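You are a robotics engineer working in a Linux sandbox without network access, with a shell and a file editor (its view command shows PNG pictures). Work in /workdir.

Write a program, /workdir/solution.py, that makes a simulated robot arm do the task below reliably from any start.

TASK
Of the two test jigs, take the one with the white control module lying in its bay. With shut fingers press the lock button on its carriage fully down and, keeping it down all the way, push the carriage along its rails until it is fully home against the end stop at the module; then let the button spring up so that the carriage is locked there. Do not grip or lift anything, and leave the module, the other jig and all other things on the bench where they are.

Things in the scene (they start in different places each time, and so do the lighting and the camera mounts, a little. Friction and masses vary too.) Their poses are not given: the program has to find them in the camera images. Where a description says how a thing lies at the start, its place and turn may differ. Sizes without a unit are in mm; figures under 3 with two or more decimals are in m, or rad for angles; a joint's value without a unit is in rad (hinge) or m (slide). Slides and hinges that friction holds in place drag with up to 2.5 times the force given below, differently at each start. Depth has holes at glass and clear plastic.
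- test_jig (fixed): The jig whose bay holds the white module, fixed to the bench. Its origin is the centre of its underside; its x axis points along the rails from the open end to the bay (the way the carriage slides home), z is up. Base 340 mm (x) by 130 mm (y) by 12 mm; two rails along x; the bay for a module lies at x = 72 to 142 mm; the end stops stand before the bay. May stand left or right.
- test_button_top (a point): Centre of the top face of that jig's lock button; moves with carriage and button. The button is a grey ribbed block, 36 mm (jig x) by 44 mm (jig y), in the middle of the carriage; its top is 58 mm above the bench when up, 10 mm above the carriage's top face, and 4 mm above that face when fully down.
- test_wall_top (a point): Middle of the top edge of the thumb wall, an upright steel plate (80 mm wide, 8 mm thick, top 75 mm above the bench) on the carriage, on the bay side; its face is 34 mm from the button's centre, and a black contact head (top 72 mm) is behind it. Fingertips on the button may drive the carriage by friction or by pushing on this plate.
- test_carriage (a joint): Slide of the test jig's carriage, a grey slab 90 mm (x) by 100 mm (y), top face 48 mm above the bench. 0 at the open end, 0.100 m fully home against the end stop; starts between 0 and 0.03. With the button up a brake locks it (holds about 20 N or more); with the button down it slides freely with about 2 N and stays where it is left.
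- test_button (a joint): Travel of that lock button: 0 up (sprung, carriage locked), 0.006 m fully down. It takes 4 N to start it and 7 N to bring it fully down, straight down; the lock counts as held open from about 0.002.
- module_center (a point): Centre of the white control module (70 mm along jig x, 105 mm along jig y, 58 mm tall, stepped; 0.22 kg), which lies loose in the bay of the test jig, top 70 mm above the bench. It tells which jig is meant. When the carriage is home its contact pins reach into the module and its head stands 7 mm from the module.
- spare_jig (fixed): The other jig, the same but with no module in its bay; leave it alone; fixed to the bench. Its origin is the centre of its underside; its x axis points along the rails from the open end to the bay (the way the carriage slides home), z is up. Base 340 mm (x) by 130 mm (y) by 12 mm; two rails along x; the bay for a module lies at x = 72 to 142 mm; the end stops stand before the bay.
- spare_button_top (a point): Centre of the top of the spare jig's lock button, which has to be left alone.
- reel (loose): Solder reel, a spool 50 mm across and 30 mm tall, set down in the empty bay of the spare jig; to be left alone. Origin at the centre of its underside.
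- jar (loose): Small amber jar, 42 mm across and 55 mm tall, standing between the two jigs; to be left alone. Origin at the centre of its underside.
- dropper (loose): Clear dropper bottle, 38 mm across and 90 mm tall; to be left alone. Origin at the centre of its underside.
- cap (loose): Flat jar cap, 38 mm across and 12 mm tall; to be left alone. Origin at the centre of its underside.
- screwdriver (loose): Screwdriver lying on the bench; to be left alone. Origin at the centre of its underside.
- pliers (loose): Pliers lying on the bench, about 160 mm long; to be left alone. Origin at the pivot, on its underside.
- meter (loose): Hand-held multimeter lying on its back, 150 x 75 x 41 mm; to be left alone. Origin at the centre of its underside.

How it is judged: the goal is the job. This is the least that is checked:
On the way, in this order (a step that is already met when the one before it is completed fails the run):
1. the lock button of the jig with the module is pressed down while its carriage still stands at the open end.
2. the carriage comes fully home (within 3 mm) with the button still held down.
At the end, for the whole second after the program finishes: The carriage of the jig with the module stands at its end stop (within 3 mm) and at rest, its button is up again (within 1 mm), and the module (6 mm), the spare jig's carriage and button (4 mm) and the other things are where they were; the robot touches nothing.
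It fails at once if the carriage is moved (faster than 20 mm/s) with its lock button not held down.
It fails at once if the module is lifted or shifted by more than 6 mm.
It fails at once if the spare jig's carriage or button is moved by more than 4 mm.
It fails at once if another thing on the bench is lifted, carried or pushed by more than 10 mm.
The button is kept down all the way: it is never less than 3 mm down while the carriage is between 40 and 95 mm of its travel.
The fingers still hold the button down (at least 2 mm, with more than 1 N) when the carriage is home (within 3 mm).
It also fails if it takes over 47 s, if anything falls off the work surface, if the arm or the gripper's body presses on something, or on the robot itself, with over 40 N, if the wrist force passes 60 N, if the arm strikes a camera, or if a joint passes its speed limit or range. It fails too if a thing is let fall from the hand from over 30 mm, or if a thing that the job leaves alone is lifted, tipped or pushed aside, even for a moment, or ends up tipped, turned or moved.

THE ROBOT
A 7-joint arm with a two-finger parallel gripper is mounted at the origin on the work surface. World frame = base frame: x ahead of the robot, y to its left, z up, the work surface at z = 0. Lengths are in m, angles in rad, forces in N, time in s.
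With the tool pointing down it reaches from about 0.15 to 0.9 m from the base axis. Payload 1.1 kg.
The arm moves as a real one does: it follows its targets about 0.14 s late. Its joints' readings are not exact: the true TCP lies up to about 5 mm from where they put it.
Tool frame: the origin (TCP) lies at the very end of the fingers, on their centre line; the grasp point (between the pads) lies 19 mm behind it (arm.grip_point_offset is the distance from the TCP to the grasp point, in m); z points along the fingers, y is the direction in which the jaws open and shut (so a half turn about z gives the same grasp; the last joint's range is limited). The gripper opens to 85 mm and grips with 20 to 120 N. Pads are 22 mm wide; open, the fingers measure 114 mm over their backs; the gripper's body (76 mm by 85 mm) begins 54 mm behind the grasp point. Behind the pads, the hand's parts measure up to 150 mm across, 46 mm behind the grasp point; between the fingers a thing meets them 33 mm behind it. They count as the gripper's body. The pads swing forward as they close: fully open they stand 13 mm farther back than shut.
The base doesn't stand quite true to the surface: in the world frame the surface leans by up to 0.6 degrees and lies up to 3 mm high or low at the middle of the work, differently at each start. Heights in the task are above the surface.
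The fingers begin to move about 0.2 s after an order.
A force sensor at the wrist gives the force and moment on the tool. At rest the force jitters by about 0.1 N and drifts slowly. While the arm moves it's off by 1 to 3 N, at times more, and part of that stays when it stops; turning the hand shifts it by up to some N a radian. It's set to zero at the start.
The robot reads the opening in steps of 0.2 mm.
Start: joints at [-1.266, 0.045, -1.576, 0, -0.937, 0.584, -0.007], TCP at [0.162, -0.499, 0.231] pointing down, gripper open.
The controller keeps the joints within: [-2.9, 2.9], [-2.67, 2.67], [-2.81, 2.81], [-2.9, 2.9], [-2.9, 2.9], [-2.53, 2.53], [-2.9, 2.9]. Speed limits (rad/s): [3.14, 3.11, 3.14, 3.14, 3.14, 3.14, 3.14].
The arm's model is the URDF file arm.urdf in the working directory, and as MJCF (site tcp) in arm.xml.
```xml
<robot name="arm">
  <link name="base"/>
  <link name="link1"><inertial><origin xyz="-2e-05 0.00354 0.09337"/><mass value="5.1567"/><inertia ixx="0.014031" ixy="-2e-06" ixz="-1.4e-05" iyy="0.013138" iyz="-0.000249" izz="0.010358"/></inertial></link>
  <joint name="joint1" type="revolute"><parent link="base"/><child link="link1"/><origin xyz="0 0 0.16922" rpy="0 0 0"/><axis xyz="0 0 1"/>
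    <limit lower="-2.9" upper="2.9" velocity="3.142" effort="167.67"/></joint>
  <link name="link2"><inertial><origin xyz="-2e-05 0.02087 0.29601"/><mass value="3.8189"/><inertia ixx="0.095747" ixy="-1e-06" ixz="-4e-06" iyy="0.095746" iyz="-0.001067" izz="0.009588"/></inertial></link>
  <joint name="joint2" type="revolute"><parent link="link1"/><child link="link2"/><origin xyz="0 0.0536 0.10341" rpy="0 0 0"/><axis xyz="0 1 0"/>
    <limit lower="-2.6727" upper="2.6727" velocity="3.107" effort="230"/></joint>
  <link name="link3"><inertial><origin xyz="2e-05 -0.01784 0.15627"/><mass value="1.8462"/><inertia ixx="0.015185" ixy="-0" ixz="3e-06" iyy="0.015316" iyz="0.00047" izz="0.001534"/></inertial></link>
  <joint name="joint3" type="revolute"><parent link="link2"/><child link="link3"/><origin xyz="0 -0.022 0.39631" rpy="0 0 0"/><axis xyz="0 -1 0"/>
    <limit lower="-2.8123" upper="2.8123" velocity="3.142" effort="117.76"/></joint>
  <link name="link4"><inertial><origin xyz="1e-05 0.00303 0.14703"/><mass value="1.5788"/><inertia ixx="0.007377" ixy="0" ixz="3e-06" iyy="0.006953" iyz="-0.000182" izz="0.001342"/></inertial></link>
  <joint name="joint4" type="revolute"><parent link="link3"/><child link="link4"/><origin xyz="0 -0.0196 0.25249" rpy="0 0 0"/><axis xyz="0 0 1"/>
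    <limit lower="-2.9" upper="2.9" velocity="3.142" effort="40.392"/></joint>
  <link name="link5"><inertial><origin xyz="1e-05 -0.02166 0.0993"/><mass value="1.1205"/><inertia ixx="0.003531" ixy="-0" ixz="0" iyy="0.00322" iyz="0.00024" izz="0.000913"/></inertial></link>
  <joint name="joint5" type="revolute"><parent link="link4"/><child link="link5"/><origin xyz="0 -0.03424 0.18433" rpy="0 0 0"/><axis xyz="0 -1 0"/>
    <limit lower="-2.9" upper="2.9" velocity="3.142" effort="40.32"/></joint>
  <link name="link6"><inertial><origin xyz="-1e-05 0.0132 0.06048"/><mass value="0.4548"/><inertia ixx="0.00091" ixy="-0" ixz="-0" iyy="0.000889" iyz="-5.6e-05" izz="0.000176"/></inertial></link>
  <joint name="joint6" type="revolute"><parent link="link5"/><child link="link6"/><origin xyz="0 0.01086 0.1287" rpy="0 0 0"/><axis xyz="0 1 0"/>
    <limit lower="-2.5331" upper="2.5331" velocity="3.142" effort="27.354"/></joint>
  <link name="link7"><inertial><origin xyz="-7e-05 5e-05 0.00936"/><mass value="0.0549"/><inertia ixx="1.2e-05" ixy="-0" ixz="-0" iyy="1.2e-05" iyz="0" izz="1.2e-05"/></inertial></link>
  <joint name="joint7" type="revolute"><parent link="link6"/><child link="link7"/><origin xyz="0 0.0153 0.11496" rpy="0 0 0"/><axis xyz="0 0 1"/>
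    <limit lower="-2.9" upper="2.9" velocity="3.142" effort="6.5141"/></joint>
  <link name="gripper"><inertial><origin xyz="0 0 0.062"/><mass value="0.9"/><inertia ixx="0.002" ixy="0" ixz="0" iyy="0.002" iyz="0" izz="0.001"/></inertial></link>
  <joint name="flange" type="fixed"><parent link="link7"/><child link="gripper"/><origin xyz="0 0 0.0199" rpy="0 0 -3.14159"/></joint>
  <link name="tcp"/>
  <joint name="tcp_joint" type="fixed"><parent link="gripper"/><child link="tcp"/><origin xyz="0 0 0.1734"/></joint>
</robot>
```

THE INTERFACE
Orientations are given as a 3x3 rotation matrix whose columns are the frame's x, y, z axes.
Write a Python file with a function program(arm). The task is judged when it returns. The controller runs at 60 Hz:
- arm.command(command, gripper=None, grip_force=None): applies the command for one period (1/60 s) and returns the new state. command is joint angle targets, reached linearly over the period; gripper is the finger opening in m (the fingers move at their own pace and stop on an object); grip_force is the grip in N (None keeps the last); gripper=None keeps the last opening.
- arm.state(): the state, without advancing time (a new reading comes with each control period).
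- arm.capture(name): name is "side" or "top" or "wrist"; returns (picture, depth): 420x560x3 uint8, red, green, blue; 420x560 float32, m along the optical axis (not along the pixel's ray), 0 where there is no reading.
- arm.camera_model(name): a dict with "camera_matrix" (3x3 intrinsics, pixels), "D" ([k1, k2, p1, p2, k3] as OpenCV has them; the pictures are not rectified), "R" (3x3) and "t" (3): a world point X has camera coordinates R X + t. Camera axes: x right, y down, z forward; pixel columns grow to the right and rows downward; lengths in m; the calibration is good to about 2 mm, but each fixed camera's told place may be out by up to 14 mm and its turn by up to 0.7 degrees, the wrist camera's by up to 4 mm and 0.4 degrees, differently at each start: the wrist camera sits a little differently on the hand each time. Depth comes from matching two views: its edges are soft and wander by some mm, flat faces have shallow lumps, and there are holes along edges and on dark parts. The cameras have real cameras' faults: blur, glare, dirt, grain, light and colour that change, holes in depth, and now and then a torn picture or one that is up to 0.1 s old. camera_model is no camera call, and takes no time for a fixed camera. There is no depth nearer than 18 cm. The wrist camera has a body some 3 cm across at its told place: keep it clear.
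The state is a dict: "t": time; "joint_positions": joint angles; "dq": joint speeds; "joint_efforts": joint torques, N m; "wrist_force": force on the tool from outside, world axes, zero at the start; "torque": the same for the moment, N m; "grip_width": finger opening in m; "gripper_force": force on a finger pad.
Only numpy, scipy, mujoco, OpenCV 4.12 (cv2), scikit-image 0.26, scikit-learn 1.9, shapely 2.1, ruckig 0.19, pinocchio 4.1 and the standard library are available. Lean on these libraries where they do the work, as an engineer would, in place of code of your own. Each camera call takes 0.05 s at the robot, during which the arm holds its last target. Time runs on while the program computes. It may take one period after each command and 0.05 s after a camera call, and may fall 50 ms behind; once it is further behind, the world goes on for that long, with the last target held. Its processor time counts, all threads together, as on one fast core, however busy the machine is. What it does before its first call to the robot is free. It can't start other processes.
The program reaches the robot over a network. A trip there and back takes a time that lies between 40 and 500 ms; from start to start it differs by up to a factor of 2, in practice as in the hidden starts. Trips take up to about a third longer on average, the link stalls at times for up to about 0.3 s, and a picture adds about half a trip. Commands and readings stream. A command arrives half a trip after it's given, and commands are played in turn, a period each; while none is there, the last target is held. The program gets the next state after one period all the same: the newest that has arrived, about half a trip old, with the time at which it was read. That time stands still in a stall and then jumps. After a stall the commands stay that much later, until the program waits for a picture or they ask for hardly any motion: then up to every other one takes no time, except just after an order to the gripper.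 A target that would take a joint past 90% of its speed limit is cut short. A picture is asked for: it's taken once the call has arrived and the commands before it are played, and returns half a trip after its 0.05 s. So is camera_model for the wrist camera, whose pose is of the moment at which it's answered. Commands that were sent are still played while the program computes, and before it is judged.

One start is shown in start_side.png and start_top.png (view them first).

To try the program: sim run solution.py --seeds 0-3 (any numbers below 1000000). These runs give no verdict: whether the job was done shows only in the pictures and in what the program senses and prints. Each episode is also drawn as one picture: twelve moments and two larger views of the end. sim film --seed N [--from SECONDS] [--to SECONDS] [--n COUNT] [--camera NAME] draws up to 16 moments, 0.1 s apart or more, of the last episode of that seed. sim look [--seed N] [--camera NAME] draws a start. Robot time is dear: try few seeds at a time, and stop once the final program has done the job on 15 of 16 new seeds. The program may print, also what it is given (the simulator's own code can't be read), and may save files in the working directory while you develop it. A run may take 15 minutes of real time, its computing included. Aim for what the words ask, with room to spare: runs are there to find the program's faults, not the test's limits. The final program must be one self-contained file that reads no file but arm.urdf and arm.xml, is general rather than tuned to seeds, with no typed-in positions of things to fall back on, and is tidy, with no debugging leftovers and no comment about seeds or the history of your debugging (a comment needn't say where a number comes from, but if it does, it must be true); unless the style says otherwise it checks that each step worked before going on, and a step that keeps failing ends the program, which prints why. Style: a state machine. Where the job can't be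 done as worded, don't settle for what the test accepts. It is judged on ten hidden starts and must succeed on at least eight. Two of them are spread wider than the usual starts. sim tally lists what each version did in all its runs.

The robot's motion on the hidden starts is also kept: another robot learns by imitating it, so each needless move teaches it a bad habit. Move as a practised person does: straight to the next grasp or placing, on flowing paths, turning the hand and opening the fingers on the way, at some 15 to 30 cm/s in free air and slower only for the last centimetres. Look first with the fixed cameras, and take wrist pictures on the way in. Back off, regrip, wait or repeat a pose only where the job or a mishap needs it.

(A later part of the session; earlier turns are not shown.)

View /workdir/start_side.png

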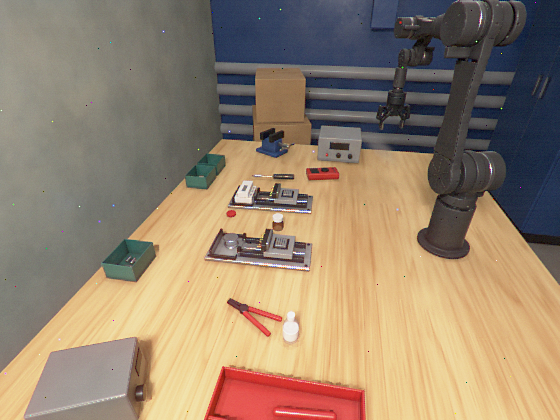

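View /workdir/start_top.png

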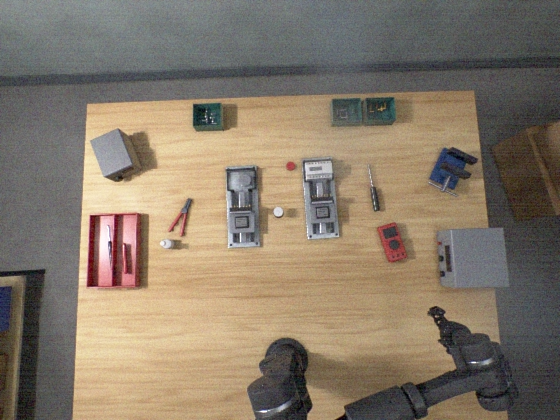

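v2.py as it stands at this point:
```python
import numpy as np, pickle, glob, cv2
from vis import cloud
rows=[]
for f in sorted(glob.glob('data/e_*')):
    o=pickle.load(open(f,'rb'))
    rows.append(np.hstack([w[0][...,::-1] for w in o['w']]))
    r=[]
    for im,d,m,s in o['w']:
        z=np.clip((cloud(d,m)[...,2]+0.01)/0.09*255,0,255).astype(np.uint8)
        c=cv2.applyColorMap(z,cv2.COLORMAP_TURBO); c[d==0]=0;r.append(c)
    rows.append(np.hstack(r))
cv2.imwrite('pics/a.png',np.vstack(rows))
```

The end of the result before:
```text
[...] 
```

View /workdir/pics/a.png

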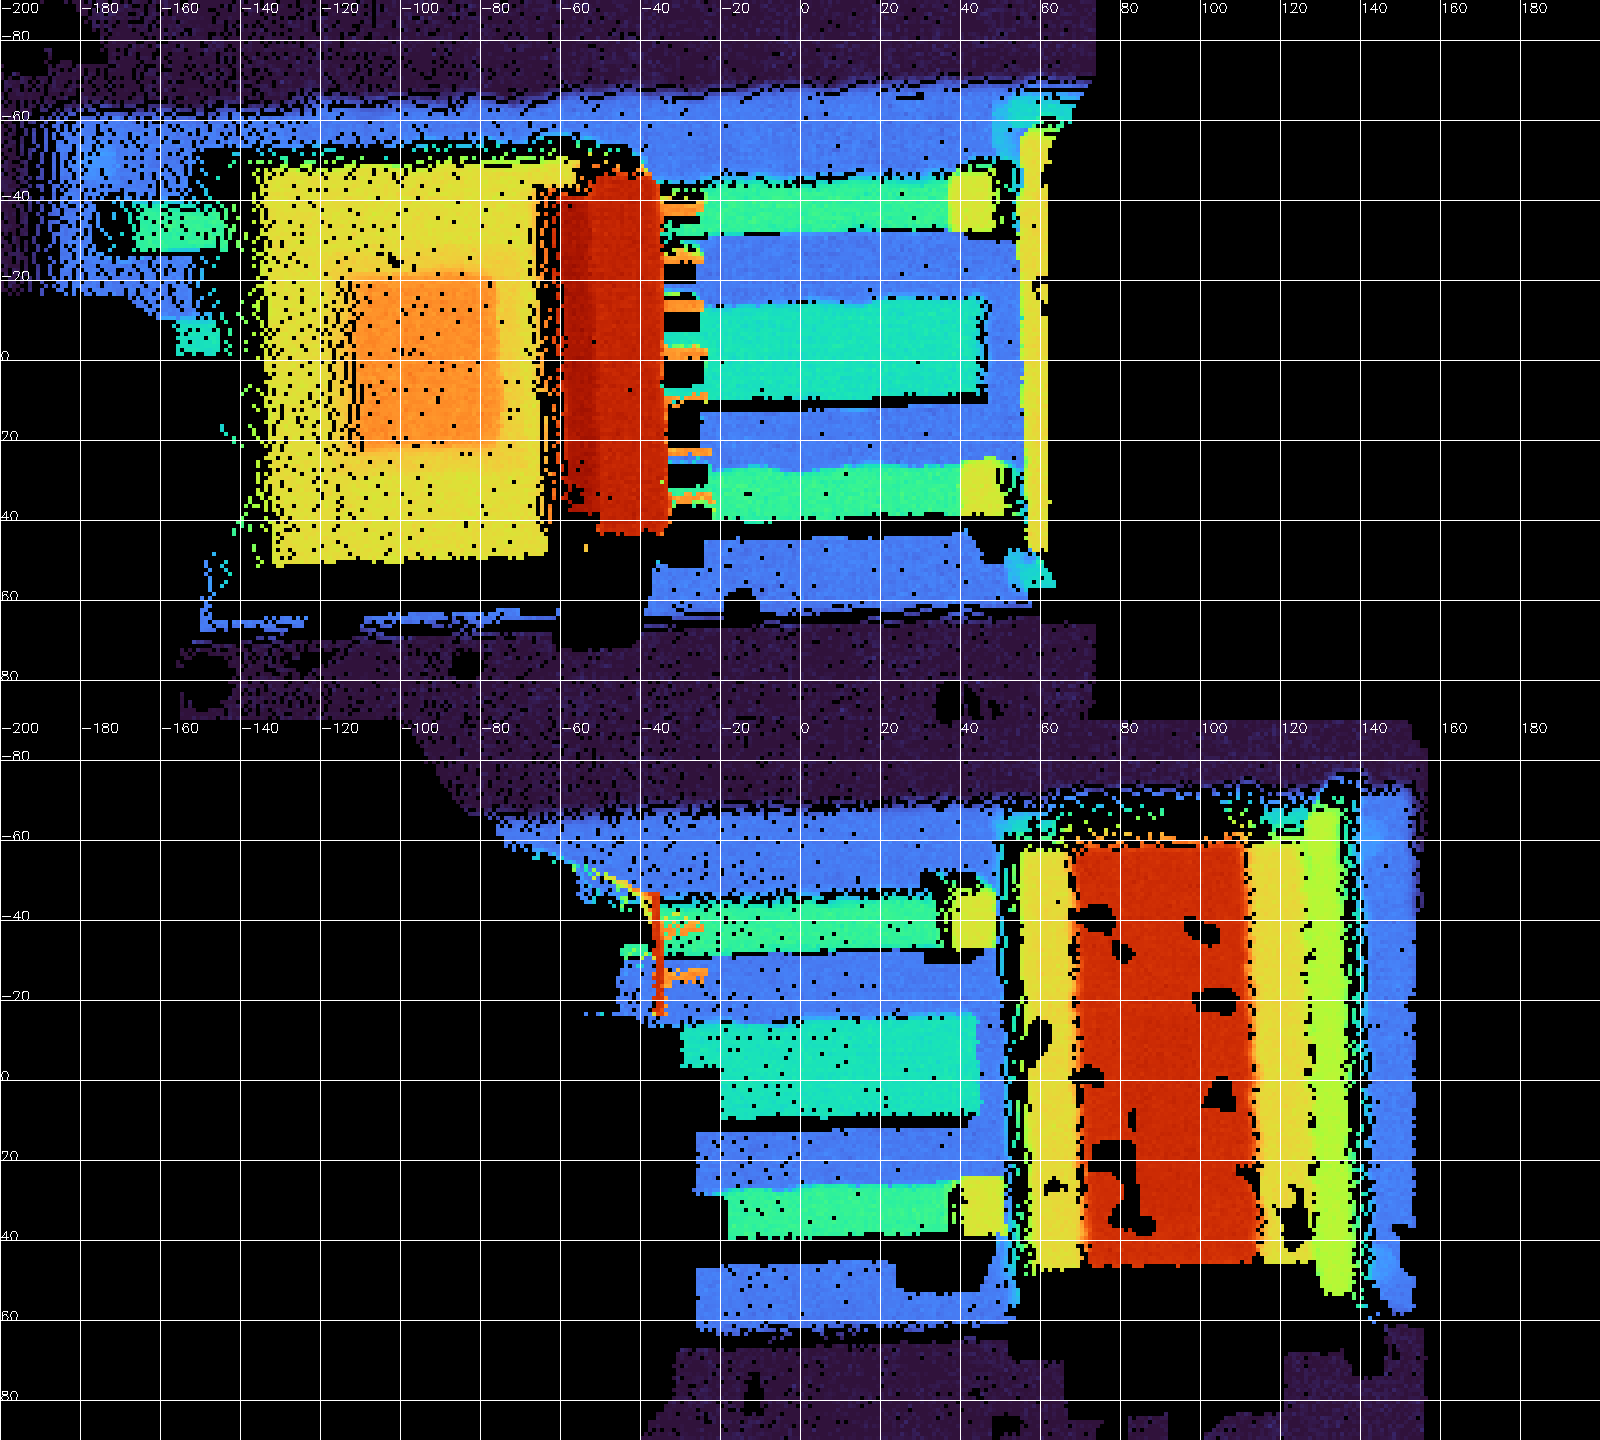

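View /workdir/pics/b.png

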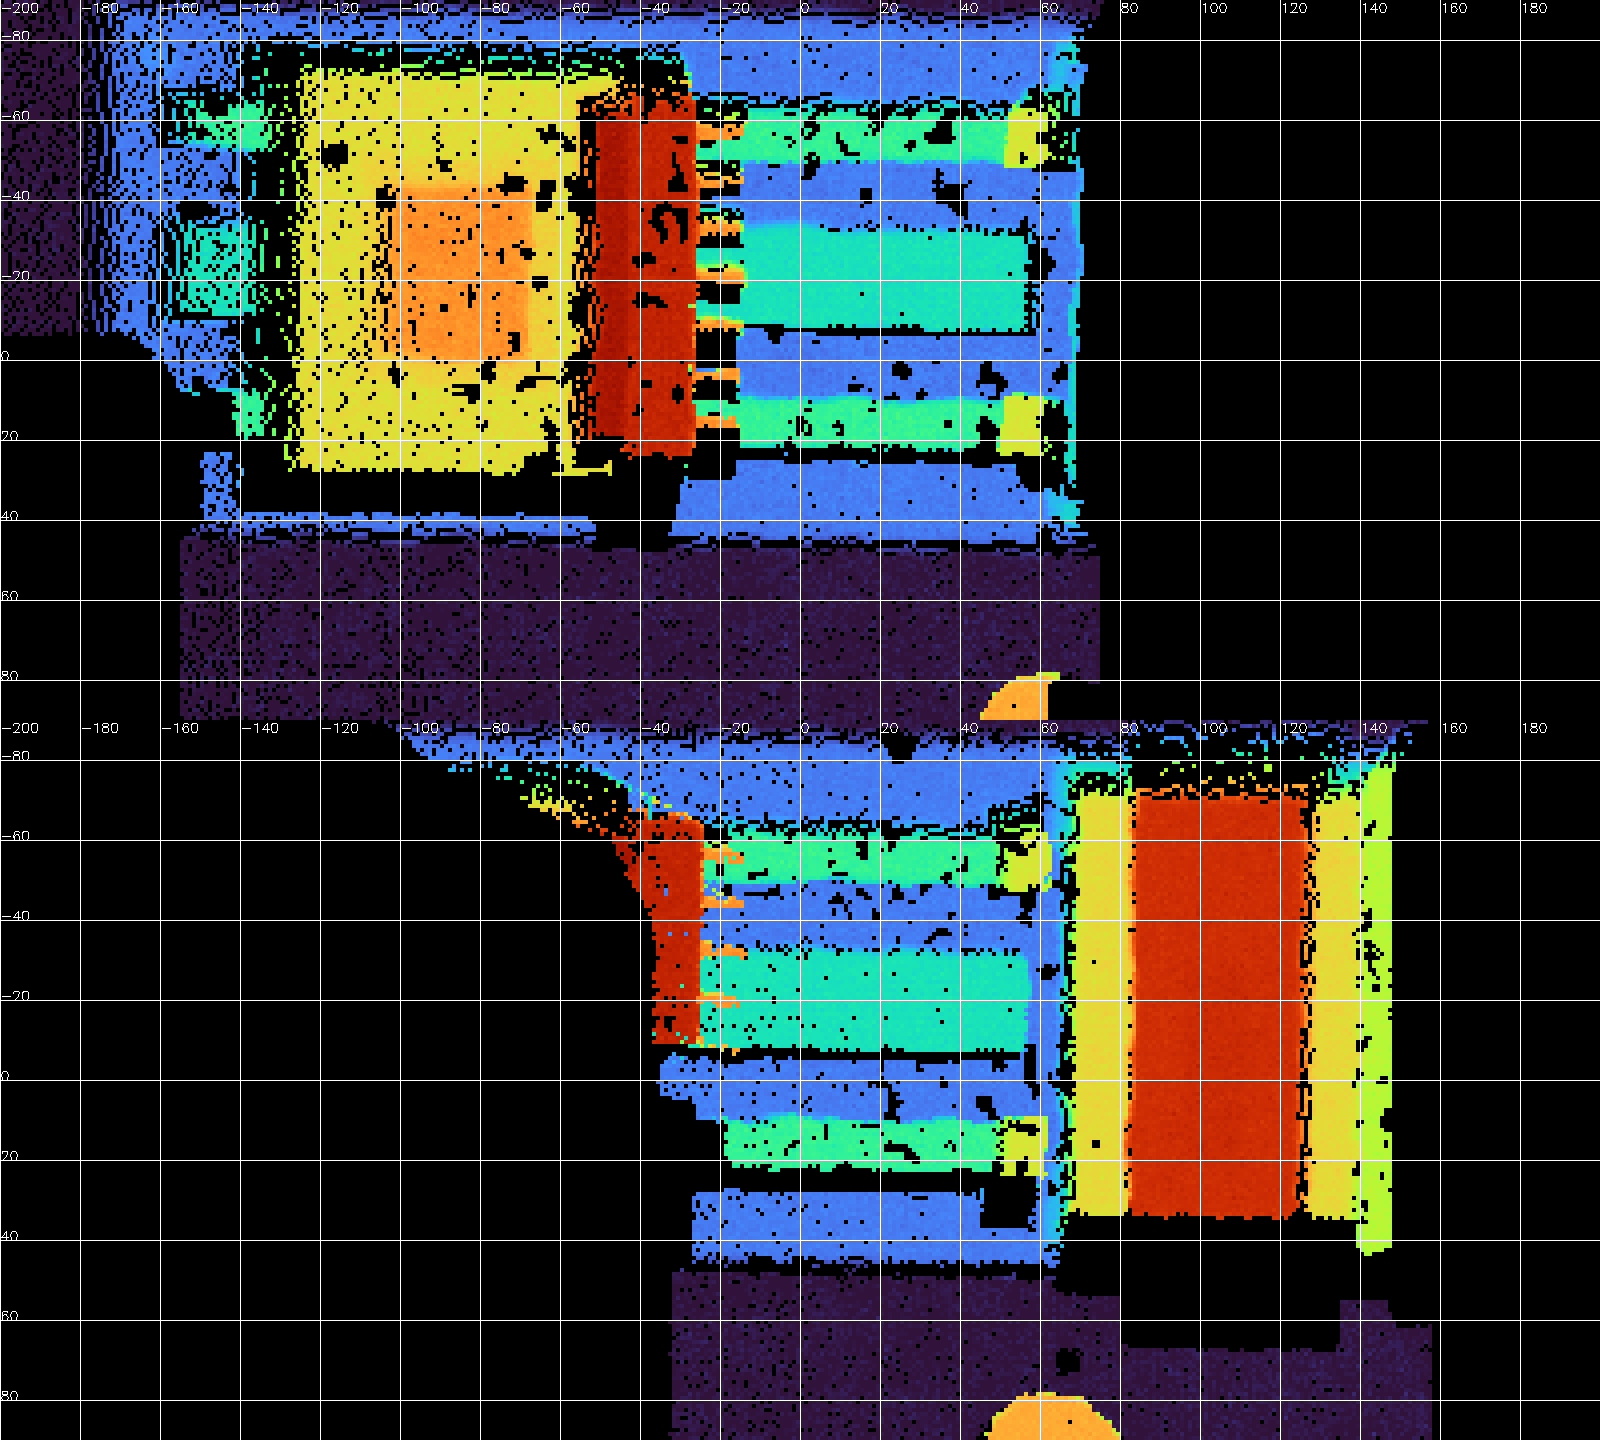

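```bash
cd /workdir; cat > percep.py <<'E'
import cv2
import mujoco
import numpy as np
from scipy import ndimage
from scipy.optimize import least_squares
from scipy.spatial.transform import Rotation

# The jig as boxes in its own frame, mm: (x from, x to, |y| from, |y| to, top).
FRAME_BOXES = [
    (-170, 170, 0, 65, 12),    # base
    (-150, 60, 0, 12, 26),     # brake bar
    (-150, 60, 30, 42, 30),    # rails
    (54, 66, 28, 44, 46),      # end stops
    (143, 151, 0, 60, 42),     # back of the bay
    (72, 142, 0, 52.5, 48),    # module, lower step
    (85, 129, 0, 52.5, 70),    # module, upper step
]
# The carriage, with x counted from the button's centre.
CARRIAGE_BOXES = [
    (-40, 50, 0, 50, 48),      # slab
    (-18, 18, 0, 22, 58),      # button
    (34, 42, 0, 40, 75),       # thumb wall
    (42, 60, 0, 44, 72),       # contact head
]
BUTTON_OPEN_X = -0.095         # the button's centre with the carriage at the open end
STROKE = 0.100
BUTTON_TOP = 0.058
BUTTON_TRAVEL = 0.006


class StepFailed(Exception):
    """A step did not work; the message says why."""


def heading(yaw):
    return np.array([np.cos(yaw), np.sin(yaw)])


def into_frame(xy, origin, yaw):
    """Coordinates of bench points in a frame at `origin` turned by `yaw`."""
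    dx, dy = xy[..., 0] - origin[0], xy[..., 1] - origin[1]
    return dx * np.cos(yaw) + dy * np.sin(yaw), dy * np.cos(yaw) - dx * np.sin(yaw)


class JigShape:
    """Height of a jig with its module above the bench, blurred as a camera sees it."""

    HALF_X, HALF_Y = 200, 100

    def __init__(self, blur_mm):
        self.frame = self._draw(FRAME_BOXES, blur_mm)
        self.carriage = self._draw(CARRIAGE_BOXES, blur_mm)

    def _draw(self, boxes, blur_mm):
        x, y = np.mgrid[-self.HALF_X:self.HALF_X + 1, -self.HALF_Y:self.HALF_Y + 1]
        height = np.zeros(x.shape)
        for x0, x1, y0, y1, top in boxes:
            inside = (x >= x0) & (x <= x1) & (abs(y) >= y0) & (abs(y) <= y1)
            height[inside] = top / 1000
        return ndimage.gaussian_filter(height, blur_mm)

    def _sample(self, image, x, y):
        return ndimage.map_coordinates(image, [x * 1000 + self.HALF_X, y * 1000 + self.HALF_Y], order=1)

    def height(self, x, y, travel):
        return np.maximum(self._sample(self.frame, x, y),
                          self._sample(self.carriage, x - BUTTON_OPEN_X - travel, y))


class Jig:
    """A located jig: its pose, its carriage's travel and the bench plane under it."""

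    def __init__(self, origin, yaw, travel, bench):
        self.origin, self.yaw, self.travel, self.bench = np.array(origin), yaw, travel, bench

    def point(self, x, height):
        """World point on the jig's centre line."""
        xy = self.origin + x * heading(self.yaw)
        return np.r_[xy, self.bench @ np.r_[xy, 1] + height]

    @property
    def button_x(self):
        return BUTTON_OPEN_X + self.travel


class Scan:
    """One depth picture as bench positions and heights above the bench."""

    def __init__(self, depth, camera, low, high, stride):
        rows, cols = np.nonzero(depth[::stride, ::stride])
        rows, cols = rows * stride, cols * stride
        if len(rows) < 2000:
            raise StepFailed("the depth picture is nearly empty")
        pixels = np.c_[cols, rows].astype(np.float32)[:, None]
        rays = cv2.undistortPoints(pixels, camera["camera_matrix"], camera["D"])[:, 0]
        points = (np.c_[rays, np.ones(len(rays))] * depth[rows, cols, None] - camera["t"]) @ camera["R"]
        points = points[np.all((points[:, :2] > low) & (points[:, :2] < high), axis=1)]
        self.low, self.high = np.array(low), np.array(high)
        self.bench = self._fit_bench(points)
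        self.xy = points[:, :2]
        self.height = points[:, 2] - self.xy @ self.bench[:2] - self.bench[2]

    @staticmethod
    def _fit_bench(points):
        """The plane z = a x + b y + c through the most common level."""
        near = points[abs(points[:, 2]) < 0.04][::3]
        if len(near) < 300:
            raise StepFailed("the bench is not in the depth picture")
        design = np.c_[near[:, :2], np.ones(len(near))]
        plane = np.array([0, 0, np.median(near[:, 2])])
        for tolerance in (0.015, 0.008, 0.005, 0.004):
            flat = abs(design @ plane - near[:, 2]) < tolerance
            plane = np.linalg.lstsq(design[flat], near[flat, 2], rcond=None)[0]
        return plane

    def search(self, shape, yaws, travel, cell):
        """The best match of the jig's shape over the scanned area and the given turns."""
        size = np.ceil((self.high - self.low) / cell).astype(int)
        index = np.ravel_multi_index(((self.xy - self.low) / cell).astype(int).T, size)
        count = np.bincount(index, minlength=size.prod()).reshape(size)
        total = np.bincount(index, np.clip(self.height, 0, 0.1), size.prod()).reshape(size)
        heights = (total / np.maximum(count, 1)).astype(np.float32)
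        seen = (count > 0).astype(np.float32)
        half = int(0.19 / cell)
        offsets = np.moveaxis(np.mgrid[-half:half + 1, -half:half + 1], 0, -1) * cell
        best = (np.inf, None, None)
        for yaw in yaws:
            x, y = into_frame(offsets, (0, 0), yaw)
            mask = ((abs(x) < 0.175) & (abs(y) < 0.075)).astype(np.float32)
            model = shape.height(x, y, travel).astype(np.float32) * mask
            squares = (cv2.matchTemplate(heights ** 2, mask, cv2.TM_CCORR)
                       - 2 * cv2.matchTemplate(heights, model, cv2.TM_CCORR)
                       + cv2.matchTemplate(seen, model ** 2, cv2.TM_CCORR))
            covered = cv2.matchTemplate(seen, mask, cv2.TM_CCORR)
            cost = np.where(covered > 0.3 * mask.sum(), squares / np.maximum(covered, 1), np.inf)
            where = np.unravel_index(cost.argmin(), cost.shape)
            if cost[where] < best[0]:
                best = (cost[where], self.low + (np.array(where) + half + 0.5) * cell, yaw)
        if best[1] is None:
            raise StepFailed("too little of the bench has depth readings")
        return Jig(best[1], best[2], travel, self.bench)

    def refine(self, shape, jig, max_points=4000):
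        """Fit pose and carriage travel to the points around a rough estimate."""
        x, y = into_frame(self.xy, jig.origin, jig.yaw)
        near = np.flatnonzero((abs(x) < 0.185) & (abs(y) < 0.08))
        near = near[::1 + len(near) // max_points]
        xy, height = self.xy[near], self.height[near]

        def misfit(p):
            return shape.height(*into_frame(xy, p[:2], p[2]), p[3]) - height

        fit = least_squares(misfit, np.r_[jig.origin, jig.yaw, jig.travel], loss="soft_l1", f_scale=0.003,
                            x_scale=[1, 1, 10, 1], ftol=1e-4, max_nfev=20)
        return Jig(fit.x[:2], fit.x[2], fit.x[3], self.bench)

    def misfit(self, shape, jig):
        x, y = into_frame(self.xy, jig.origin, jig.yaw)
        on = (abs(x) < 0.17) & (abs(y) < 0.065)
        return np.mean(abs(shape.height(x[on], y[on], jig.travel) - self.height[on]))

    def patch(self, jig, x_centre, half_x, half_y):
        """Mask of the points over a rectangle on the jig's centre line."""
        x, y = into_frame(self.xy, jig.origin, jig.yaw)
        return (abs(x - x_centre) < half_x) & (abs(y) < half_y)
E
cat > tp.py <<'E'
from percep import *
import pickle,glob,time
cv2.setNumThreads(1)
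C,F=JigShape(4),JigShape(1.5)
def top(o):
    im,d,m=o['top'];t=time.process_time()
    s=Scan(d,m,(.1,-.65),(1.,.65),1);j=s.search(C,np.radians(np.arange(-180,180,6)),.015,.008);j=s.refine(C,j)
    k=s.patch(j,.107,.015,.04)
    print('top',j.origin,np.degrees(j.yaw),j.travel,s.misfit(C,j),np.median(s.height[k]),time.process_time()-t);return j
for f in sorted(glob.glob('data/[ge]_*')):
    o=pickle.load(open(f,'rb'));j0=top(o)
    for im,d,m,st in o.get('w',[]):
        t=time.process_time()
        s=Scan(d,m,j0.origin-.24,j0.origin+.24,2);j=s.search(C,[j0.yaw],j0.travel,.004);j=s.refine(F,s.refine(C,j))
        print('   w',j.origin,np.degrees(j.yaw),j.travel,s.misfit(F,j),j.point(j.button_x,.058),time.process_time()-t)
E
OMP_NUM_THREADS=1 OPENBLAS_NUM_THREADS=1 python tp.py
```

```text
top [0.52319671 0.2574401 ] 0.6264311488812723 0.018353086094758282 0.004143670482287653 0.06940285798044349 0.12146379299999999
   w [0.51216355 0.25508332] 1.3908271774573284 0.016971247960628447 0.002430593098406663 [0.43415779 0.2531894  0.06610522] 0.05339059699999993
   w [0.51419591 0.25454936] 1.5474833693666827 0.015167362843164105 0.0019842012868604643 [0.43439239 0.25239345 0.06612091] 0.050004711000000035
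   w [0.51221321 0.2548582 ] 0.8653974560917956 0.01731528082008821 0.0022351950932416645 [0.43453735 0.25368489 0.06617774] 0.05504863999999998
top [ 0.49040757 -0.0919256 ] 34.245448216848004 0.013778484957432401 0.003914016959327866 0.06831681804841365 0.14338208799999996
   w [ 0.50224384 -0.11041623] 34.03678935970064 0.01118050261360926 0.0019484108374699925 [ 0.43278444 -0.15733211  0.06183862] 0.04774042899999997
   w [ 0.50224179 -0.11058604] 33.94763565749333 0.011640342822607746 0.0018196030497702495 [ 0.43309093 -0.15713699  0.06189266] 0.0661702460000001
   w [ 0.50097387 -0.11079908] 33.990796662372965 0.012977647550901097 0.002562896619295813 [ 0.43296689 -0.15665447  0.06158913] 0.06978116699999992
top [ 0.54292275 -0.20431385] -13.597916771130176 0.020178086573450257 0.004047615420511999 0.06711267737658713 0.110782551
top [0.48379738 0.22727322] -12.273518862756765 0.01890664919473814 0.00375138167021966 0.06989695114809022 0.10391318299999996
top [ 0.49040757 -0.0919256 ] 34.245448216848004 0.013778484957432401 0.003914016959327866 0.06831681804841365 0.12911845200000016
top [0.52319671 0.2574401 ] 0.6264311488812723 0.018353086094758282 0.004143670482287653 0.06940285798044349 0.15028766800000004
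```

```bash
cd /workdir; cp percep.py exp2.py; cat >> exp2.py <<'E'
import pickle,time
Ro=Rotation
E
sed -n '/^M=mujoco/,/    return q/p' exp1.py >> exp2.py
cat >> exp2.py <<'E'
C,F=JigShape(4),JigShape(1.5)
def program(arm):
    out={'log':[],'w':[]}
    q=arm.state()['joint_positions'].copy();p,R=fk(q);cur=np.r_[p,np.arctan2(R[1,0],R[0,0])]
    im,d,m=*arm.capture('top'),arm.camera_model('top');out['top']=(im,d,m)
    s=Scan(d,m,(.1,-.65),(1.,.65),1);j=s.search(C,np.radians(np.arange(-180,180,6)),.015,.008);j=s.refine(C,j)
    def st():
        nonlocal q
        q=ik(q,cur[:3],cur[3]);s=arm.command(q,gripper=0.)
        out['log'].append(np.r_[s['t'],cur,fk(s['joint_positions'])[0],s['wrist_force'],s['torque'],s['grip_width']]);return s['wrist_force']
    def mv(t,T):
        nonlocal q,cur
        s0=cur.copy();n=int(T*60)
        for k in range(1,n+1):
            u=k/n;u=u**3*(10-15*u+6*u*u);cur=s0+(t-s0)*u;f=st()
        return f
    mv(np.r_[j.point(-.06,.19),j.yaw],3);mv(cur,.3)
    im,d,m=*arm.capture('wrist'),arm.camera_model('wrist');out['w'].append((im,d,m,arm.state()))
    s=Scan(d,m,j.origin-.24,j.origin+.24,2);j=s.search(C,[j.yaw],j.travel,.004);j=s.refine(F,s.refine(C,j))
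    out['jig']=(j.origin,j.yaw,j.travel,j.point(j.button_x,.058))
    mv(np.r_[j.point(j.button_x+.003,.068),j.yaw],1.2);f0=mv(cur,.4);out['f0']=f0;out['i0']=len(out['log'])
    for i in range(400):
        cur=cur-[0,0,.008/60,0]
        if (st()-f0)[2]>13:break
    mv(cur,.7)
    u=np.r_[heading(j.yaw),0]
    for i in range(int((.1-j.travel+.025)/.03*60)):
        cur=cur+np.r_[u,0]*.03/60
        f=st()-f0
        if f@u>13 or f[2]>35:break
    mv(cur,.7)
    mv(cur+[0,0,.015,0],1.5);mv(cur+[0,0,.1,0],1);mv(cur,.3)
    out['w'].append((*arm.capture('wrist'),arm.camera_model('wrist'),arm.state()))
    pickle.dump(out,open('data/c_%d.pkl'%(time.time()*1000),'wb'))
E
sim run exp2.py --seeds 2-3
cat > pl.py <<'E'
import pickle,glob,sys,numpy as np
import matplotlib;matplotlib.use('Agg');import matplotlib.pyplot as plt
fs=sorted(glob.glob('data/c_*'))[-int(sys.argv[1]):]
fig,ax=plt.subplots(3,len(fs),figsize=(8*len(fs),12),squeeze=False)
for i,f in enumerate(fs):
    o=pickle.load(open(f,'rb'));L=np.array(o['log'])[o['i0']:];org,a,s,b=o['jig'];R=np.array([[np.cos(a),np.sin(a),0],[-np.sin(a),np.cos(a),0],[0,0,1]])
    c=(L[:,1:4]-b)@R.T*1e3;p=(L[:,5:8]-b)@R.T*1e3;F=(L[:,8:11]-o['f0'])@R.T;t=L[:,0]
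    ax[0,i].plot(t,c[:,0],t,p[:,0]);ax[0,i].axhline(103-s*1e3)
    ax[1,i].plot(t,c[:,2],t,p[:,2],t,p[:,1]);ax[1,i].set_ylim(-18,10);ax[2,i].plot(t,F)
    for k in range(3):ax[k,i].grid()
plt.tight_layout();plt.savefig('pics/a.png')
E
python pl.py 2
```

```text
seed 2: ran (13.8 s, 0.17 s of it while the program computed)
  peaks (forces smoothed over 0.04 s; joint_speed as a share of its limit): {'wrist_N': 38.34, 'joint_speed': 0.48}
seed 3: ran (14.01 s, 0.1 s of it while the program computed)
  peaks (forces smoothed over 0.04 s; joint_speed as a share of its limit): {'wrist_N': 33.17, 'joint_speed': 0.19}
seed 2 drawn, picture: /workdir/pics/film_8_2.png
seed 3 drawn, picture: /workdir/pics/film_8_3.png
2 run
Traceback (most recent call last):
  File "/workdir/pl.py", line 2, in <module>
    import matplotlib;matplotlib.use('Agg');import matplotlib.pyplot as plt
    ^^^^^^^^^^^^^^^^^
ModuleNotFoundError: No module named 'matplotlib'
```

```bash
cd /workdir; cat > pl.py <<'E'
import pickle,glob,sys,numpy as np
np.set_printoptions(precision=2,suppress=True,linewidth=170,threshold=100000)
fs=sorted(glob.glob('data/c_*'))[-int(sys.argv[1]):]
for i,f in enumerate(fs):
    o=pickle.load(open(f,'rb'));L=np.array(o['log'])[o['i0']:];org,a,s,b=o['jig'];R=np.array([[np.cos(a),np.sin(a),0],[-np.sin(a),np.cos(a),0],[0,0,1]])
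    c=(L[:,1:4]-b)@R.T*1e3;p=(L[:,5:8]-b)@R.T*1e3;F=(L[:,8:11]-o['f0'])@R.T;t=L[:,0]
    print(o['jig'],'home at',103-s*1e3);print(np.c_[t,c,p,F][:-100:5])
E
python pl.py 2
```

View /workdir/pics/film_8_2.png

```text
(array([0.47, 0.22]), np.float64(-0.21867892324927593), np.float64(0.021039853277210543), array([0.4 , 0.24, 0.06])) home at 81.96014672278946
[[ 5.49  3.    0.    9.88  3.34  0.3  10.49 -0.12  0.12 -0.04]
 [ 5.58  3.    0.    9.21  3.24  0.24 10.38 -0.22  0.08  0.02]
 [ 5.66  3.    0.    8.55  3.17  0.17 10.29 -0.06  0.06  0.09]
 [ 5.74  3.    0.    7.88  3.18  0.19  9.82  0.16  0.01  0.15]
 [ 5.82  3.    0.    7.21  3.09  0.1   9.16  0.05  0.03 -0.14]
 [ 5.9   3.    0.    6.55  3.01  0.04  8.41  0.04 -0.07  0.03]
 [ 5.99  3.    0.    5.88  2.97  0.01  7.64 -0.05  0.09 -0.05]
 [ 6.08  3.    0.    5.21  2.99  0.01  6.97 -0.12  0.04  0.17]
 [ 6.16  3.    0.    4.55  2.97  0.    6.31  0.04  0.22 -0.02]
 [ 6.23  3.    0.    3.88  2.98  0.01  5.7   0.15  0.   -0.09]
 [ 6.33  3.    0.    3.21  2.98  0.02  4.98  0.23 -0.01 -0.15]
 [ 6.41  3.    0.    2.55  2.97  0.01  4.33  0.06 -0.14 -0.24]
 [ 6.49  3.    0.    1.88  2.99  0.02  3.7   0.01 -0.02  0.  ]
 [ 6.58  3.    0.    1.21  3.01  0.03  3.07  0.15 -0.11 -0.39]
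 [ 6.66  3.    0.    0.55  2.97  0.02  2.38 -0.13 -0.18 -0.17]
 [ 6.74  3.    0.   -0.12  2.98  0.01  1.73  0.31  0.12 -0.2 ]
 [ 6.83  3.    0.   -0.79  2.99  0.02  1.07  0.3   0.09  0.05]
 [ 6.91  3.    0.   -1.45  2.99  0.    0.39 -0.07  0.1   0.41]
 [ 6.98  3.    0.   -2.12  3.    0.05 -0.11 -0.17 -0.1   1.8 ]
 [ 7.08  3.    0.   -2.79  3.03  0.07 -0.66 -0.66 -0.2   3.23]
 [ 7.16  3.    0.   -3.45  3.02  0.08 -1.22 -0.98 -0.38  4.22]
 [ 7.23  3.    0.   -4.12  3.04  0.08 -1.85 -1.23 -0.49  4.6 ]
 [ 7.33  3.    0.   -4.79  3.06  0.1  -2.64 -1.45 -0.39  4.87]
 [ 7.41  3.    0.   -5.45  3.06  0.12 -3.35 -1.38 -0.29  5.32]
 [ 7.49  3.    0.   -6.12  3.06  0.12 -4.   -1.37 -0.21  5.74]
 [ 7.58  3.    0.   -6.79  3.05  0.13 -4.62 -1.37 -0.33  6.14]
 [ 7.66  3.    0.   -7.45  3.06  0.12 -5.24 -1.39 -0.32  6.43]
 [ 7.74  3.    0.   -8.12  3.08  0.15 -5.77 -2.35 -0.83 11.76]
 [ 7.83  3.    0.   -8.25  3.16  0.2  -5.85 -2.71 -2.04 17.06]
 [ 7.91  3.    0.   -8.25  3.24  0.24 -5.92 -2.67 -3.48 22.18]
 [ 7.98  3.    0.   -8.25  3.29  0.25 -5.95 -2.55 -4.19 24.25]
 [ 8.07  3.    0.   -8.25  3.29  0.25 -5.95 -2.64 -4.41 24.49]
 [ 8.16  3.    0.   -8.25  3.31  0.26 -5.95 -2.55 -4.34 24.32]
 [ 8.24  3.    0.   -8.25  3.29  0.25 -5.95 -2.61 -4.45 24.32]
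 [ 8.32  3.    0.   -8.25  3.31  0.26 -5.96 -2.54 -4.42 24.35]
 [ 8.41  3.    0.   -8.25  3.31  0.27 -5.95 -2.46 -4.5  24.47]
 [ 8.48  4.    0.   -8.25  3.31  0.26 -5.95 -2.55 -4.51 24.33]
 [ 8.57  6.5   0.   -8.25  3.31  0.27 -5.94 -2.5  -4.43 24.26]
 [ 8.66  9.    0.   -8.25  3.36  0.29 -6.06 -2.62 -5.33 32.05]
 [ 8.74  9.5   0.   -8.25  4.28  0.35 -6.1  -2.62 -6.84 35.61]
 [ 8.82  9.5   0.   -8.25  6.41  0.41 -6.1  -2.73 -8.36 37.19]
 [ 8.9   9.5   0.   -8.25  8.2   0.43 -6.1  -2.18 -8.14 37.25]
 [ 8.99  9.5   0.   -8.25  8.96  0.4  -6.09 -2.66 -7.91 36.98]
 [ 9.07  9.5   0.   -8.25  9.04  0.41 -6.1  -2.67 -7.92 36.89]
 [ 9.16  9.5   0.   -8.25  9.05  0.41 -6.09 -2.46 -7.94 36.61]
 [ 9.24  9.5   0.   -8.25  9.06  0.41 -6.09 -2.54 -7.89 36.62]
 [ 9.32  9.5   0.   -8.25  9.05  0.43 -6.1  -2.42 -7.95 36.66]
 [ 9.41  9.5   0.   -8.25  9.05  0.42 -6.08 -2.64 -7.91 36.69]
 [ 9.49  9.5   0.   -8.19  9.05  0.41 -6.09 -2.59 -7.91 36.66]
 [ 9.57  9.5   0.   -7.97  9.05  0.42 -6.07 -2.53 -7.79 36.76]
 [ 9.62  9.5   0.   -7.51  9.06  0.41 -6.08 -2.56 -7.88 36.63]
 [ 9.74  9.5   0.   -6.79  9.04  0.42 -6.09 -2.49 -7.93 36.67]
 [ 9.82  9.5   0.   -5.81  9.05  0.41 -6.09 -2.31 -7.8  36.6 ]
 [ 9.91  9.5   0.   -4.6   9.03  0.41 -6.06 -2.18 -7.7  34.22]
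 [ 9.99  9.5   0.   -3.2   9.03  0.4  -6.02 -1.85 -7.23 32.17]
 [10.07  9.5   0.   -1.69  9.01  0.4  -5.97 -1.29 -6.89 28.78]
 [10.16  9.5   0.   -0.13  9.01  0.37 -5.93 -0.54 -6.12 24.54]
 [10.24  9.5   0.    1.4   8.97  0.34 -5.86  0.38 -5.48 19.67]
 [10.32  9.5   0.    2.82  8.92  0.32 -5.8   1.49 -4.58 13.83]
 [10.41  9.5   0.    4.07  8.93  0.31 -5.61  2.27 -3.14  6.25]
 [10.49  9.5   0.    5.1   8.85  0.28 -4.84  2.43 -2.55  5.62]]
(array([ 0.54, -0.19]), np.float64(-0.24344470284287675), np.float64(0.019930772955465574), array([ 0.47, -0.18,  0.06])) home at 83.06922704453443
[[  5.4    3.     0.     9.91   3.42  -0.05  10.51   0.05   0.03   0.05]
 [  5.48   3.     0.     9.24   3.3   -0.03  10.42   0.09  -0.08   0.03]
 [  5.57   3.     0.     8.57   3.24  -0.02  10.33   0.22   0.04   0.14]
 [  5.66   3.     0.     7.91   3.23  -0.01   9.78   0.13  -0.06   0.08]
 [  5.73   3.     0.     7.24   3.13   0.01   9.11   0.06  -0.06   0.42]
 [  5.83   3.     0.     6.57   2.99   0.03   8.27   0.29   0.05   0.05]
 [  5.91   3.     0.     5.91   3.02   0.03   7.6   -0.18  -0.05  -0.06]
 [  5.98   3.     0.     5.24   2.98   0.01   6.99  -0.02   0.04   0.14]
 [  6.07   3.     0.     4.57   3.01   0.03   6.34  -0.03  -0.1    0.11]
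 [  6.15   3.     0.     3.91   3.     0.01   5.67  -0.04  -0.01  -0.01]
 [  6.23   3.     0.     3.24   3.     0.02   5.01  -0.19  -0.17   0.18]
 [  6.32   3.     0.     2.57   3.01   0.02   4.36  -0.     0.     0.1 ]
 [  6.4    3.     0.     1.91   3.01   0.02   3.7    0.19   0.19  -0.1 ]
 [  6.48   3.     0.     1.24   3.     0.03   3.02   0.02  -0.08   0.3 ]
 [  6.58   3.     0.     0.57   3.     0.02   2.29  -0.03   0.06   0.24]
 [  6.65   3.     0.    -0.09   3.01   0.02   1.69   0.07   0.24   0.12]
 [  6.74   3.     0.    -0.76   3.01   0.02   0.95   0.11   0.07   0.2 ]
 [  6.83   3.     0.    -1.43   2.99   0.04   0.28  -0.1   -0.14  -0.06]
 [  6.9    3.     0.    -2.09   2.99   0.03  -0.32   0.05  -0.09  -0.14]
 [  6.98   3.     0.    -2.76   3.     0.03  -0.98   0.02   0.07  -0.  ]
 [  7.07   3.     0.    -3.43   3.02   0.02  -1.64   0.04  -0.25   0.75]
 [  7.15   3.     0.    -4.09   3.02   0.03  -2.19  -0.12   0.09   1.81]
 [  7.23   3.     0.    -4.76   3.08   0.01  -2.65  -0.48   0.1    3.49]
 [  7.32   3.     0.    -5.43   3.09   0.02  -3.23  -1.12   0.24   4.1 ]
 [  7.32   3.     0.    -6.09   3.09   0.02  -3.23  -1.12   0.24   4.1 ]
 [  7.47   3.     0.    -6.76   3.12   0.01  -4.52  -0.91   0.52   4.79]
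 [  7.58   3.     0.    -7.43   3.12   0.02  -5.02  -1.03   0.46   5.12]
 [  7.64   3.     0.    -8.09   3.12   0.02  -5.43  -1.18   0.42   5.41]
 [  7.74   3.     0.    -8.76   3.14   0.02  -6.12  -1.13   0.5    5.92]
 [  7.83   3.     0.    -9.43   3.15   0.02  -6.74  -1.28   0.52   6.33]
 [  7.91   3.     0.   -10.09   3.19   0.03  -7.35  -1.38   0.69   6.7 ]
 [  7.98   3.     0.   -10.76   3.25   0.02  -7.77  -2.16   1.12  12.77]
 [  8.07   3.     0.   -10.89   3.64   0.02  -7.81  -1.96   1.55  15.89]
 [  8.14   3.     0.   -10.89   4.26   0.02  -7.87  -2.09   1.65  19.65]
 [  8.23   3.     0.   -10.89   4.94  -0.01  -7.94  -2.11   2.26  23.95]
 [  8.32   3.     0.   -10.89   5.3    0.    -7.93  -1.97   2.13  24.7 ]
 [  8.41   3.     0.   -10.89   5.4   -0.02  -7.92  -1.87   2.12  24.65]
 [  8.49   3.     0.   -10.89   5.44  -0.02  -7.91  -2.04   2.24  24.52]
 [  8.57   3.     0.   -10.89   5.45  -0.01  -7.91  -1.96   2.18  24.57]
 [  8.65   3.     0.   -10.89   5.44  -0.    -7.93  -2.01   2.22  24.65]
 [  8.73   4.    -0.   -10.89   5.46  -0.02  -7.91  -2.06   2.18  24.56]
 [  8.82   6.5   -0.   -10.89   5.45  -0.01  -7.92  -1.92   2.25  24.45]
 [  8.91   9.    -0.   -10.89   5.68  -0.    -8.06  -3.01   2.2   35.01]
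 [  8.99   9.    -0.   -10.89   7.53  -0.    -8.01  -2.19   2.42  32.71]
 [  9.07   9.    -0.   -10.89  10.32  -0.03  -7.95  -1.87   3.65  32.57]
 [  9.15   9.    -0.   -10.89  11.98  -0.02  -7.93  -1.59   3.2   32.8 ]
 [  9.23   9.    -0.   -10.89  12.45  -0.    -7.94  -2.16   3.06  32.79]
 [  9.32   9.    -0.   -10.89  12.51  -0.03  -7.92  -2.31   3.05  32.79]
 [  9.41   9.    -0.   -10.89  12.51  -0.02  -7.93  -2.28   3.19  32.64]
 [  9.49   9.    -0.   -10.89  12.51  -0.02  -7.94  -2.29   3.03  32.67]
 [  9.57   9.    -0.   -10.89  12.52  -0.03  -7.93  -2.28   3.02  32.85]
 [  9.66   9.    -0.   -10.89  12.52  -0.02  -7.92  -2.23   3.08  32.78]
 [  9.73   9.    -0.   -10.8   12.53  -0.02  -7.92  -2.26   3.06  32.79]
 [  9.82   9.    -0.   -10.53  12.5   -0.02  -7.93  -2.3    3.07  32.72]
 [  9.9    9.    -0.   -10.02  12.51  -0.02  -7.93  -2.3    3.04  32.83]
 [  9.99   9.    -0.    -9.25  12.52  -0.02  -7.93  -2.31   3.01  32.63]
 [ 10.07   9.    -0.    -8.22  12.49  -0.02  -7.89  -1.65   3.09  29.78]
 [ 10.16   9.    -0.    -6.97  12.49  -0.02  -7.84  -1.02   2.94  27.24]
 [ 10.24   9.    -0.    -5.55  12.45  -0.01  -7.81  -0.02   2.68  23.85]
 [ 10.32   9.    -0.    -4.02  12.43  -0.    -7.76   0.66   2.5   20.07]
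 [ 10.41   9.    -0.    -2.46  12.36   0.    -7.68   1.72   2.27  14.89]
 [ 10.49   9.    -0.    -0.94  11.94   0.03  -7.63   1.51   1.15  11.17]
 [ 10.57   9.    -0.     0.45  10.9    0.11  -7.38   1.75  -0.71   6.33]
 [ 10.65   9.    -0.     1.66  10.13   0.17  -6.72   1.26  -2.31   5.57]
 [ 10.74   9.    -0.     2.64  10.02   0.15  -5.29   1.94  -1.53   4.95]]
```

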